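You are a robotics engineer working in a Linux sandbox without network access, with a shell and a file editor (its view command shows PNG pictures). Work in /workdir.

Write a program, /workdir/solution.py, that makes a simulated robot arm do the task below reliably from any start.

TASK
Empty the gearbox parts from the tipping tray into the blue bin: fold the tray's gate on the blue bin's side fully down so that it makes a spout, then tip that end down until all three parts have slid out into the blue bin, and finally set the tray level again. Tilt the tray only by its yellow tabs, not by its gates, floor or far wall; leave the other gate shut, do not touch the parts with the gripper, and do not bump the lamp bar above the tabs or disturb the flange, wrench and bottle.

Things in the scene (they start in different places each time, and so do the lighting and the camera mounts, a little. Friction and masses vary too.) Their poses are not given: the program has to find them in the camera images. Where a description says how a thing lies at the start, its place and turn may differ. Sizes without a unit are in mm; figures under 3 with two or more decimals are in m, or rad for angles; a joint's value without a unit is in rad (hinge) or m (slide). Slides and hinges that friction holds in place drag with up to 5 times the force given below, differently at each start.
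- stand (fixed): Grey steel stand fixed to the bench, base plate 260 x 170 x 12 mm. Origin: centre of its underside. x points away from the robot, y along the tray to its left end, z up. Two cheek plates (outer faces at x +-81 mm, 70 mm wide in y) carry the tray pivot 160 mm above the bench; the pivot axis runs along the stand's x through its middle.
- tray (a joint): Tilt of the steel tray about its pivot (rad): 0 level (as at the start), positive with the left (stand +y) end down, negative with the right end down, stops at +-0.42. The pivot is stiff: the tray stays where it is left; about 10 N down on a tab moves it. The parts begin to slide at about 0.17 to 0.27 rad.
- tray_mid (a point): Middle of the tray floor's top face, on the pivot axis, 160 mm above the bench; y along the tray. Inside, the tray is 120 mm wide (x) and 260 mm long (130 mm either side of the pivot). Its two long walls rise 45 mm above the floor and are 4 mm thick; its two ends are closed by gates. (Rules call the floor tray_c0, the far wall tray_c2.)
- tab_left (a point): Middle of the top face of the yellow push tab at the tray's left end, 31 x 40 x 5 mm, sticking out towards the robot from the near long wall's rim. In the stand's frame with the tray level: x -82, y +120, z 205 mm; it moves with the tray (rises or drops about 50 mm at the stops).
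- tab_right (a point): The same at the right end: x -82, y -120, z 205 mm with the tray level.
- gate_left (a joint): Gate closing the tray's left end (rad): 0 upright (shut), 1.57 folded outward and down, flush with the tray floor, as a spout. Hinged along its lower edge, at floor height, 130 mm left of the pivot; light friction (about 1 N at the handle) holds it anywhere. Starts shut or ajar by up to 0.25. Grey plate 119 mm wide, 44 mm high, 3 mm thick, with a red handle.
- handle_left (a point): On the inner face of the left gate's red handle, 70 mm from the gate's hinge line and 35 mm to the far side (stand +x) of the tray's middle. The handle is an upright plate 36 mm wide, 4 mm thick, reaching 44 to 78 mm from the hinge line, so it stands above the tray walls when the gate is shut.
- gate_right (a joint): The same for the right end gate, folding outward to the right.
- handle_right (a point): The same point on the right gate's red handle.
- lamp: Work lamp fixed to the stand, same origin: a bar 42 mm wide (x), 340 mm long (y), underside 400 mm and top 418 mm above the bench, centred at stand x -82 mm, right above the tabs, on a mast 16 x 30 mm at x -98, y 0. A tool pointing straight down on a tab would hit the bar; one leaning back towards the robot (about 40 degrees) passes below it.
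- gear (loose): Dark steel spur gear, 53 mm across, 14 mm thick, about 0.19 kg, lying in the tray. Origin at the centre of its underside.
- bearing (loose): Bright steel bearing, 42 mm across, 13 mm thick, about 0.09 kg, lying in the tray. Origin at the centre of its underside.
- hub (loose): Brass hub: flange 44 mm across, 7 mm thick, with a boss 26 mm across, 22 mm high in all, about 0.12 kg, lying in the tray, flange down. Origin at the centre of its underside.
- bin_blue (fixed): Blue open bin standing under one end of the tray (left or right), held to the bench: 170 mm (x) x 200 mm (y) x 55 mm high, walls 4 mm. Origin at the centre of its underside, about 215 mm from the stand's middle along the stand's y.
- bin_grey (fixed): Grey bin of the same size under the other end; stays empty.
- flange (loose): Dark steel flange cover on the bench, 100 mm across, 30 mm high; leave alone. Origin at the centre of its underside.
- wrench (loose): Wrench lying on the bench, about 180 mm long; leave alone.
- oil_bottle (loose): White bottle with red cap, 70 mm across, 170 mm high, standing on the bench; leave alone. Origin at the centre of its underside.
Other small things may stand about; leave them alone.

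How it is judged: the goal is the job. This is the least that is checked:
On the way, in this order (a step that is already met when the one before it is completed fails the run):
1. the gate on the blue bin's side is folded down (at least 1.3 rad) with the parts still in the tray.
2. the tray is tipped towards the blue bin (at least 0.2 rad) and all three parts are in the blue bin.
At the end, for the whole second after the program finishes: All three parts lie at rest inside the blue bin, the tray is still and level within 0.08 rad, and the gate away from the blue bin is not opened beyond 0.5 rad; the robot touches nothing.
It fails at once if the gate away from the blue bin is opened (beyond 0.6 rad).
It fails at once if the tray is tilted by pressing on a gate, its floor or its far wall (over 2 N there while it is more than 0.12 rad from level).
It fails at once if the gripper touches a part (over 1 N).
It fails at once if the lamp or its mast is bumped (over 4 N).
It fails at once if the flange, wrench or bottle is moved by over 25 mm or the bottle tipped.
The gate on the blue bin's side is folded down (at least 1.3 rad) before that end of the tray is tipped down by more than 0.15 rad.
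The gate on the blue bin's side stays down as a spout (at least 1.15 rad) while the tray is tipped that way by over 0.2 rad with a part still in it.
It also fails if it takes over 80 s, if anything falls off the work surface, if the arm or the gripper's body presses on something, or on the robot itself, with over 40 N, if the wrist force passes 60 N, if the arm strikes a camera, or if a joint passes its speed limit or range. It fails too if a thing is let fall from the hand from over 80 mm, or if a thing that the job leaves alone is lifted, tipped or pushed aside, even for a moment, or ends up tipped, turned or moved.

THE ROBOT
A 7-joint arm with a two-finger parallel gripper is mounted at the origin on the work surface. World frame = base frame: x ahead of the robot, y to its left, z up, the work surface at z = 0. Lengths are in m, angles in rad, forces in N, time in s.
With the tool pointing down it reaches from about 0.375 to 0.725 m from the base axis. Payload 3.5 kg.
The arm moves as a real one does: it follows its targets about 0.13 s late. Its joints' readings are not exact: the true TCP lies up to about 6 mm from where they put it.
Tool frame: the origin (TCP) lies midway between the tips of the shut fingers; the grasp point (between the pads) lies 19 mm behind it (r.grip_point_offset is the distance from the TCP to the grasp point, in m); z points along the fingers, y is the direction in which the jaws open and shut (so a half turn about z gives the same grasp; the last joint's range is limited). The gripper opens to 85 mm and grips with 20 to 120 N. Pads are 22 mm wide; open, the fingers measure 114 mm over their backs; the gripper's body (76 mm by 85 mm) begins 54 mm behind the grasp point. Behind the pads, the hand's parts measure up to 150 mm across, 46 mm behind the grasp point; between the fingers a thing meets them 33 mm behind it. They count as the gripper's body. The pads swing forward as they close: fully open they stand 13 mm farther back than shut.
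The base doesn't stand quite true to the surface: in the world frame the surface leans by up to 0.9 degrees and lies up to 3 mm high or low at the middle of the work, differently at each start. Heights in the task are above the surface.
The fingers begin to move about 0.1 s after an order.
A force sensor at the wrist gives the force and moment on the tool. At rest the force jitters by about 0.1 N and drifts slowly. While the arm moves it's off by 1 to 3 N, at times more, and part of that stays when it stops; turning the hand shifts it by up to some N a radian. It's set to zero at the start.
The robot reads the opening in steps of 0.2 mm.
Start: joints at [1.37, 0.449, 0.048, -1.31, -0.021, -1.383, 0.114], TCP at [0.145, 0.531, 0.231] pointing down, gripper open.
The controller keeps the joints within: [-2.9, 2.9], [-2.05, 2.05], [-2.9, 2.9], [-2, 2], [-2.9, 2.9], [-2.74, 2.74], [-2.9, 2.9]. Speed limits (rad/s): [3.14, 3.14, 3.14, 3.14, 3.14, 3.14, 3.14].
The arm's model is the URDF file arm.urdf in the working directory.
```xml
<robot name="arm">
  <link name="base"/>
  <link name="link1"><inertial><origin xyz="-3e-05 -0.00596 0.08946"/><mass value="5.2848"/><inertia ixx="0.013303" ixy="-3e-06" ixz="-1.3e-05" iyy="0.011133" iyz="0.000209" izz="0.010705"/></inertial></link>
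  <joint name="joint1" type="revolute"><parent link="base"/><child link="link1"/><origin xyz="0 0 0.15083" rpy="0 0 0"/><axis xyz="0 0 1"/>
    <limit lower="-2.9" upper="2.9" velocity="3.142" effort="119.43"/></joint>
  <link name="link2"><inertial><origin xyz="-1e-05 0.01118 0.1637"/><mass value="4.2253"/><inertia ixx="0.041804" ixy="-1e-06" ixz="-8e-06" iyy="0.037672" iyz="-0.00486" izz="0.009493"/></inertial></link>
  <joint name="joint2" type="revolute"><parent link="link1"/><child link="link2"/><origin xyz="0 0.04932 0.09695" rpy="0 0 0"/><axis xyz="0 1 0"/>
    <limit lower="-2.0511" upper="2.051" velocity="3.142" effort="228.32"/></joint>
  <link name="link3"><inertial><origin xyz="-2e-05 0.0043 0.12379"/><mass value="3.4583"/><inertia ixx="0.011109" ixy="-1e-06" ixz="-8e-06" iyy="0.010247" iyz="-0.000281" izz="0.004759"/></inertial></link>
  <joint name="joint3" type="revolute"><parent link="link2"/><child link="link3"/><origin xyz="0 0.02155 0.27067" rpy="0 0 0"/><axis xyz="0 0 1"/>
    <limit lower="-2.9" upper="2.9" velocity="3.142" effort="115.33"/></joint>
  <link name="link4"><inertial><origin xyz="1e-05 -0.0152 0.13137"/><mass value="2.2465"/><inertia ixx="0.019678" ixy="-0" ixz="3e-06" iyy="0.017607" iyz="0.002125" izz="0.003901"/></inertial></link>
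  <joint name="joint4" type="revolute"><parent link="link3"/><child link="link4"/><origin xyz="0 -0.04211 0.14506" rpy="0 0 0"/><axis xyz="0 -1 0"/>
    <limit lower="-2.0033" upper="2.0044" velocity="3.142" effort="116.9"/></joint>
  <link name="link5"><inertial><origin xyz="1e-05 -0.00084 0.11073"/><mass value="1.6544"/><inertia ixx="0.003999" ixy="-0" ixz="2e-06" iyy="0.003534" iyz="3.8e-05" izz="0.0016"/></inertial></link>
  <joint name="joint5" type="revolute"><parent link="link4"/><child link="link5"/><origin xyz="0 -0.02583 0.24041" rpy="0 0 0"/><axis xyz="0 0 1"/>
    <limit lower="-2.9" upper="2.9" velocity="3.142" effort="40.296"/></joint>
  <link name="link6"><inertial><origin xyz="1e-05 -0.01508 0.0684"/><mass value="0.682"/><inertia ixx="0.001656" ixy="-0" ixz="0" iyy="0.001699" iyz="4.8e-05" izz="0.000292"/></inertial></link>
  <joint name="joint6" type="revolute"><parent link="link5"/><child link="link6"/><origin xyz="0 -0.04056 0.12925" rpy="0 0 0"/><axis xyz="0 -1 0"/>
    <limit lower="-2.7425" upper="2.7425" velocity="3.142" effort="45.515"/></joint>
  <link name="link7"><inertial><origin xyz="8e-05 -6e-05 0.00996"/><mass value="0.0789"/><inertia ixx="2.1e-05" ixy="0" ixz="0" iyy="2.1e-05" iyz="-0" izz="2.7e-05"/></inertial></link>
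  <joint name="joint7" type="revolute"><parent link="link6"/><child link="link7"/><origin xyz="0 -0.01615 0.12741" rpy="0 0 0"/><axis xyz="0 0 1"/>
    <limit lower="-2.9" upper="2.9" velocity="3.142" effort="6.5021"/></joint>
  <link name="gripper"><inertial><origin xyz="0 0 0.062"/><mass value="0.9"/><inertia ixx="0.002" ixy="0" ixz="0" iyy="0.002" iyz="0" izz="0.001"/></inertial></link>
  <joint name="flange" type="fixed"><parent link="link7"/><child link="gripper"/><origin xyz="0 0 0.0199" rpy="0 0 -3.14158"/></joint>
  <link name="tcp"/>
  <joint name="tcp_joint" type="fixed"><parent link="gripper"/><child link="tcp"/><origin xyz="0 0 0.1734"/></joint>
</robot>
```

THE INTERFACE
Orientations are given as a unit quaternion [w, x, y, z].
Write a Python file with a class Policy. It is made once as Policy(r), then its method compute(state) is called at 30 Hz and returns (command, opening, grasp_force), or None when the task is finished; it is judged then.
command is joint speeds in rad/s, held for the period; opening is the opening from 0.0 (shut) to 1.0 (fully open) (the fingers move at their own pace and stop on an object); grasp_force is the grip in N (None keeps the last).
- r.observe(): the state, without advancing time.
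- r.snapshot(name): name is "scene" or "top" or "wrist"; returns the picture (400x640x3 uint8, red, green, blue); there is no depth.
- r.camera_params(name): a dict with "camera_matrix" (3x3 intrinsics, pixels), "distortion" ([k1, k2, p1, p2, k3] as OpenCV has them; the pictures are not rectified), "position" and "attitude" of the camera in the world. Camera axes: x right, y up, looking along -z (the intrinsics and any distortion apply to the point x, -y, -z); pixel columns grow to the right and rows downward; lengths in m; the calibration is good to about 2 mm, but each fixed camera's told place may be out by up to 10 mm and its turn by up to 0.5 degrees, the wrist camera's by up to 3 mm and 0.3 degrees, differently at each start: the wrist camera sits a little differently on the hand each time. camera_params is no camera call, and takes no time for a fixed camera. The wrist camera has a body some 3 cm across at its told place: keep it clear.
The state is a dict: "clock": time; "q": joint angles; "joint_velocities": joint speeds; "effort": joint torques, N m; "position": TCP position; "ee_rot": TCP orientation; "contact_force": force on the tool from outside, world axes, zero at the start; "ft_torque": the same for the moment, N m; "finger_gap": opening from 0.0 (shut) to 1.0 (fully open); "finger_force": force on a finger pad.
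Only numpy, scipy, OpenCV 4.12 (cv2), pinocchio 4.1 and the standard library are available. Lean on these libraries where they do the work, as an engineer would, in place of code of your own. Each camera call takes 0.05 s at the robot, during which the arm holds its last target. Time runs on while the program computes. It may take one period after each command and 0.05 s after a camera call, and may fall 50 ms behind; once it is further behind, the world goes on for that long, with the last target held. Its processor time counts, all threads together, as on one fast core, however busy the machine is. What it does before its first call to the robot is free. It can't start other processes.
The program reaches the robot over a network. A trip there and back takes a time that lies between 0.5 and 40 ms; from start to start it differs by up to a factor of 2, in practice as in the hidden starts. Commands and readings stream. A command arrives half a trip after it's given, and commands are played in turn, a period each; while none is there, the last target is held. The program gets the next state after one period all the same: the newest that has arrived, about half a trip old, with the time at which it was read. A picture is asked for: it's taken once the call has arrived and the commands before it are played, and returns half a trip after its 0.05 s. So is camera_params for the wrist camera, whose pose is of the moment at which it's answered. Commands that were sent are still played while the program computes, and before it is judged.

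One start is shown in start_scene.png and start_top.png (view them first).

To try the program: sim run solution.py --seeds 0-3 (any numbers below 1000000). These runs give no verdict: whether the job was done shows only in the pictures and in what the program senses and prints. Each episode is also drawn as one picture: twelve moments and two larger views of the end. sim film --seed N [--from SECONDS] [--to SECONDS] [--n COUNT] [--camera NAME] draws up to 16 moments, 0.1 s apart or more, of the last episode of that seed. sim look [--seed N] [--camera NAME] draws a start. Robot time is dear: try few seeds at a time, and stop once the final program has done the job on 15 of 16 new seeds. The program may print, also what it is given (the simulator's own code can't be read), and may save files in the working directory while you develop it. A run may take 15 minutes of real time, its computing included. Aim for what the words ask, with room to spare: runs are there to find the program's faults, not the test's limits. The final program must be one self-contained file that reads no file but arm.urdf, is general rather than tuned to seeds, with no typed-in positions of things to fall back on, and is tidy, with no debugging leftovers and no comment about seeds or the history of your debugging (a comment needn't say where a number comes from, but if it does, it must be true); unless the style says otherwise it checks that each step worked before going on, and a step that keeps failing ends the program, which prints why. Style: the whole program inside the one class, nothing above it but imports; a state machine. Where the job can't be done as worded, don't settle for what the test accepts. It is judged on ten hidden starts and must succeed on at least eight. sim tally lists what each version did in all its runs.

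```bash
cd /workdir; ls -la; sim --help; cat arm.urdf | head -50; nproc; python3 -V
```

View /workdir/start_scene.png

View /workdir/start_top.png

```text
total 660
drwxr-xr-x  3 agent agent   4096 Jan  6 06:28 .
drwxr-xr-x 23 root  root    4096 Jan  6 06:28 ..
-rw-r--r--  1 agent agent   3482 Jan  1  1970 arm.urdf
drwxr-xr-x  2 agent agent   4096 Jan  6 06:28 pics
-rw-r--r--  1 agent agent 347372 Jan  1  1970 start_scene.png
-rw-r--r--  1 agent agent 310804 Jan  1  1970 start_top.png
usage: sim [-h] {run,look,film,tally} ...

positional arguments:
  {run,look,film,tally}

options:
  -h, --help            show this help message and exit
<robot name="arm">
  <link name="base"/>
  <link name="link1"><inertial><origin xyz="-3e-05 -0.00596 0.08946"/><mass value="5.2848"/><inertia ixx="0.013303" ixy="-3e-06" ixz="-1.3e-05" iyy="0.011133" iyz="0.000209" izz="0.010705"/></inertial></link>
  <joint name="joint1" type="revolute"><parent link="base"/><child link="link1"/><origin xyz="0 0 0.15083" rpy="0 0 0"/><axis xyz="0 0 1"/>
    <limit lower="-2.9" upper="2.9" velocity="3.142" effort="119.43"/></joint>
  <link name="link2"><inertial><origin xyz="-1e-05 0.01118 0.1637"/><mass value="4.2253"/><inertia ixx="0.041804" ixy="-1e-06" ixz="-8e-06" iyy="0.037672" iyz="-0.00486" izz="0.009493"/></inertial></link>
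  <joint name="joint2" type="revolute"><parent link="link1"/><child link="link2"/><origin xyz="0 0.04932 0.09695" rpy="0 0 0"/><axis xyz="0 1 0"/>
    <limit lower="-2.0511" upper="2.051" velocity="3.142" effort="228.32"/></joint>
  <link name="link3"><inertial><origin xyz="-2e-05 0.0043 0.12379"/><mass value="3.4583"/><inertia ixx="0.011109" ixy="-1e-06" ixz="-8e-06" iyy="0.010247" iyz="-0.000281" izz="0.004759"/></inertial></link>
  <joint name="joint3" type="revolute"><parent link="link2"/><child link="link3"/><origin xyz="0 0.02155 0.27067" rpy="0 0 0"/><axis xyz="0 0 1"/>
    <limit lower="-2.9" upper="2.9" velocity="3.142" effort="115.33"/></joint>
  <link name="link4"><inertial><origin xyz="1e-05 -0.0152 0.13137"/><mass value="2.2465"/><inertia ixx="0.019678" ixy="-0" ixz="3e-06" iyy="0.017607" iyz="0.002125" izz="0.003901"/></inertial></link>
  <joint name="joint4" type="revolute"><parent link="link3"/><child link="link4"/><origin xyz="0 -0.04211 0.14506" rpy="0 0 0"/><axis xyz="0 -1 0"/>
    <limit lower="-2.0033" upper="2.0044" velocity="3.142" effort="116.9"/></joint>
  <link name="link5"><inertial><origin xyz="1e-05 -0.00084 0.11073"/><mass value="1.6544"/><inertia ixx="0.003999" ixy="-0" ixz="2e-06" iyy="0.003534" iyz="3.8e-05" izz="0.0016"/></inertial></link>
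  <joint name="joint5" type="revolute"><parent link="link4"/><child link="link5"/><origin xyz="0 -0.02583 0.24041" rpy="0 0 0"/><axis xyz="0 0 1"/>
    <limit lower="-2.9" upper="2.9" velocity="3.142" effort="40.296"/></joint>
  <link name="link6"><inertial><origin xyz="1e-05 -0.01508 0.0684"/><mass value="0.682"/><inertia ixx="0.001656" ixy="-0" ixz="0" iyy="0.001699" iyz="4.8e-05" izz="0.000292"/></inertial></link>
  <joint name="joint6" type="revolute"><parent link="link5"/><child link="link6"/><origin xyz="0 -0.04056 0.12925" rpy="0 0 0"/><axis xyz="0 -1 0"/>
    <limit lower="-2.7425" upper="2.7425" velocity="3.142" effort="45.515"/></joint>
  <link name="link7"><inertial><origin xyz="8e-05 -6e-05 0.00996"/><mass value="0.0789"/><inertia ixx="2.1e-05" ixy="0" ixz="0" iyy="2.1e-05" iyz="-0" izz="2.7e-05"/></inertial></link>
  <joint name="joint7" type="revolute"><parent link="link6"/><child link="link7"/><origin xyz="0 -0.01615 0.12741" rpy="0 0 0"/><axis xyz="0 0 1"/>
    <limit lower="-2.9" upper="2.9" velocity="3.142" effort="6.5021"/></joint>
  <link name="gripper"><inertial><origin xyz="0 0 0.062"/><mass value="0.9"/><inertia ixx="0.002" ixy="0" ixz="0" iyy="0.002" iyz="0" izz="0.001"/></inertial></link>
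  <joint name="flange" type="fixed"><parent link="link7"/><child link="gripper"/><origin xyz="0 0 0.0199" rpy="0 0 -3.14158"/></joint>
  <link name="tcp"/>
  <joint name="tcp_joint" type="fixed"><parent link="gripper"/><child link="tcp"/><origin xyz="0 0 0.1734"/></joint>
</robot>4
Python 3.13.15
```

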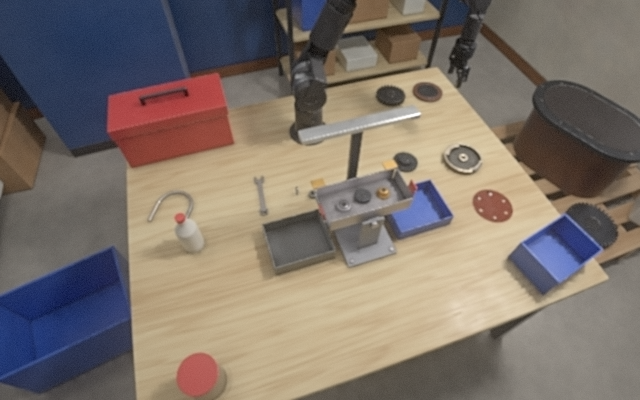

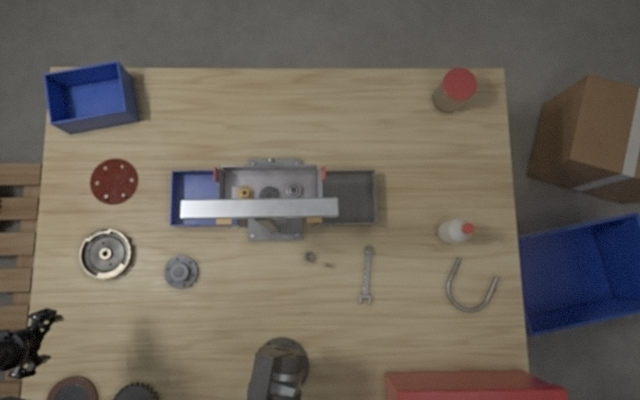

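```bash
cd /workdir; sim run --help; sim look --help; sim film --help; sim tally; ls pics; for s in 1 2 3; do sim look --seed $s; done; ls pics
```

```text
usage: sim run [-h] [--seeds SEEDS] [--film] program

positional arguments:
  program

options:
  -h, --help     show this help message and exit
  --seeds SEEDS
  --film
usage: sim look [-h] [--seed SEED] [--camera CAMERA]

options:
  -h, --help       show this help message and exit
  --seed SEED
  --camera CAMERA
usage: sim film [-h] [--seed SEED] [--from START] [--to STOP] [--n N]
                [--camera CAMERA]

options:
  -h, --help       show this help message and exit
  --seed SEED
  --from START
  --to STOP
  --n N
  --camera CAMERA
no runs yet
picture: /workdir/pics/look_1.png
picture: /workdir/pics/look_2.png
picture: /workdir/pics/look_3.png
look_1.png
look_2.png
look_3.png
```

View /workdir/pics/look_1.png

View /workdir/pics/look_2.png

View /workdir/pics/look_3.png

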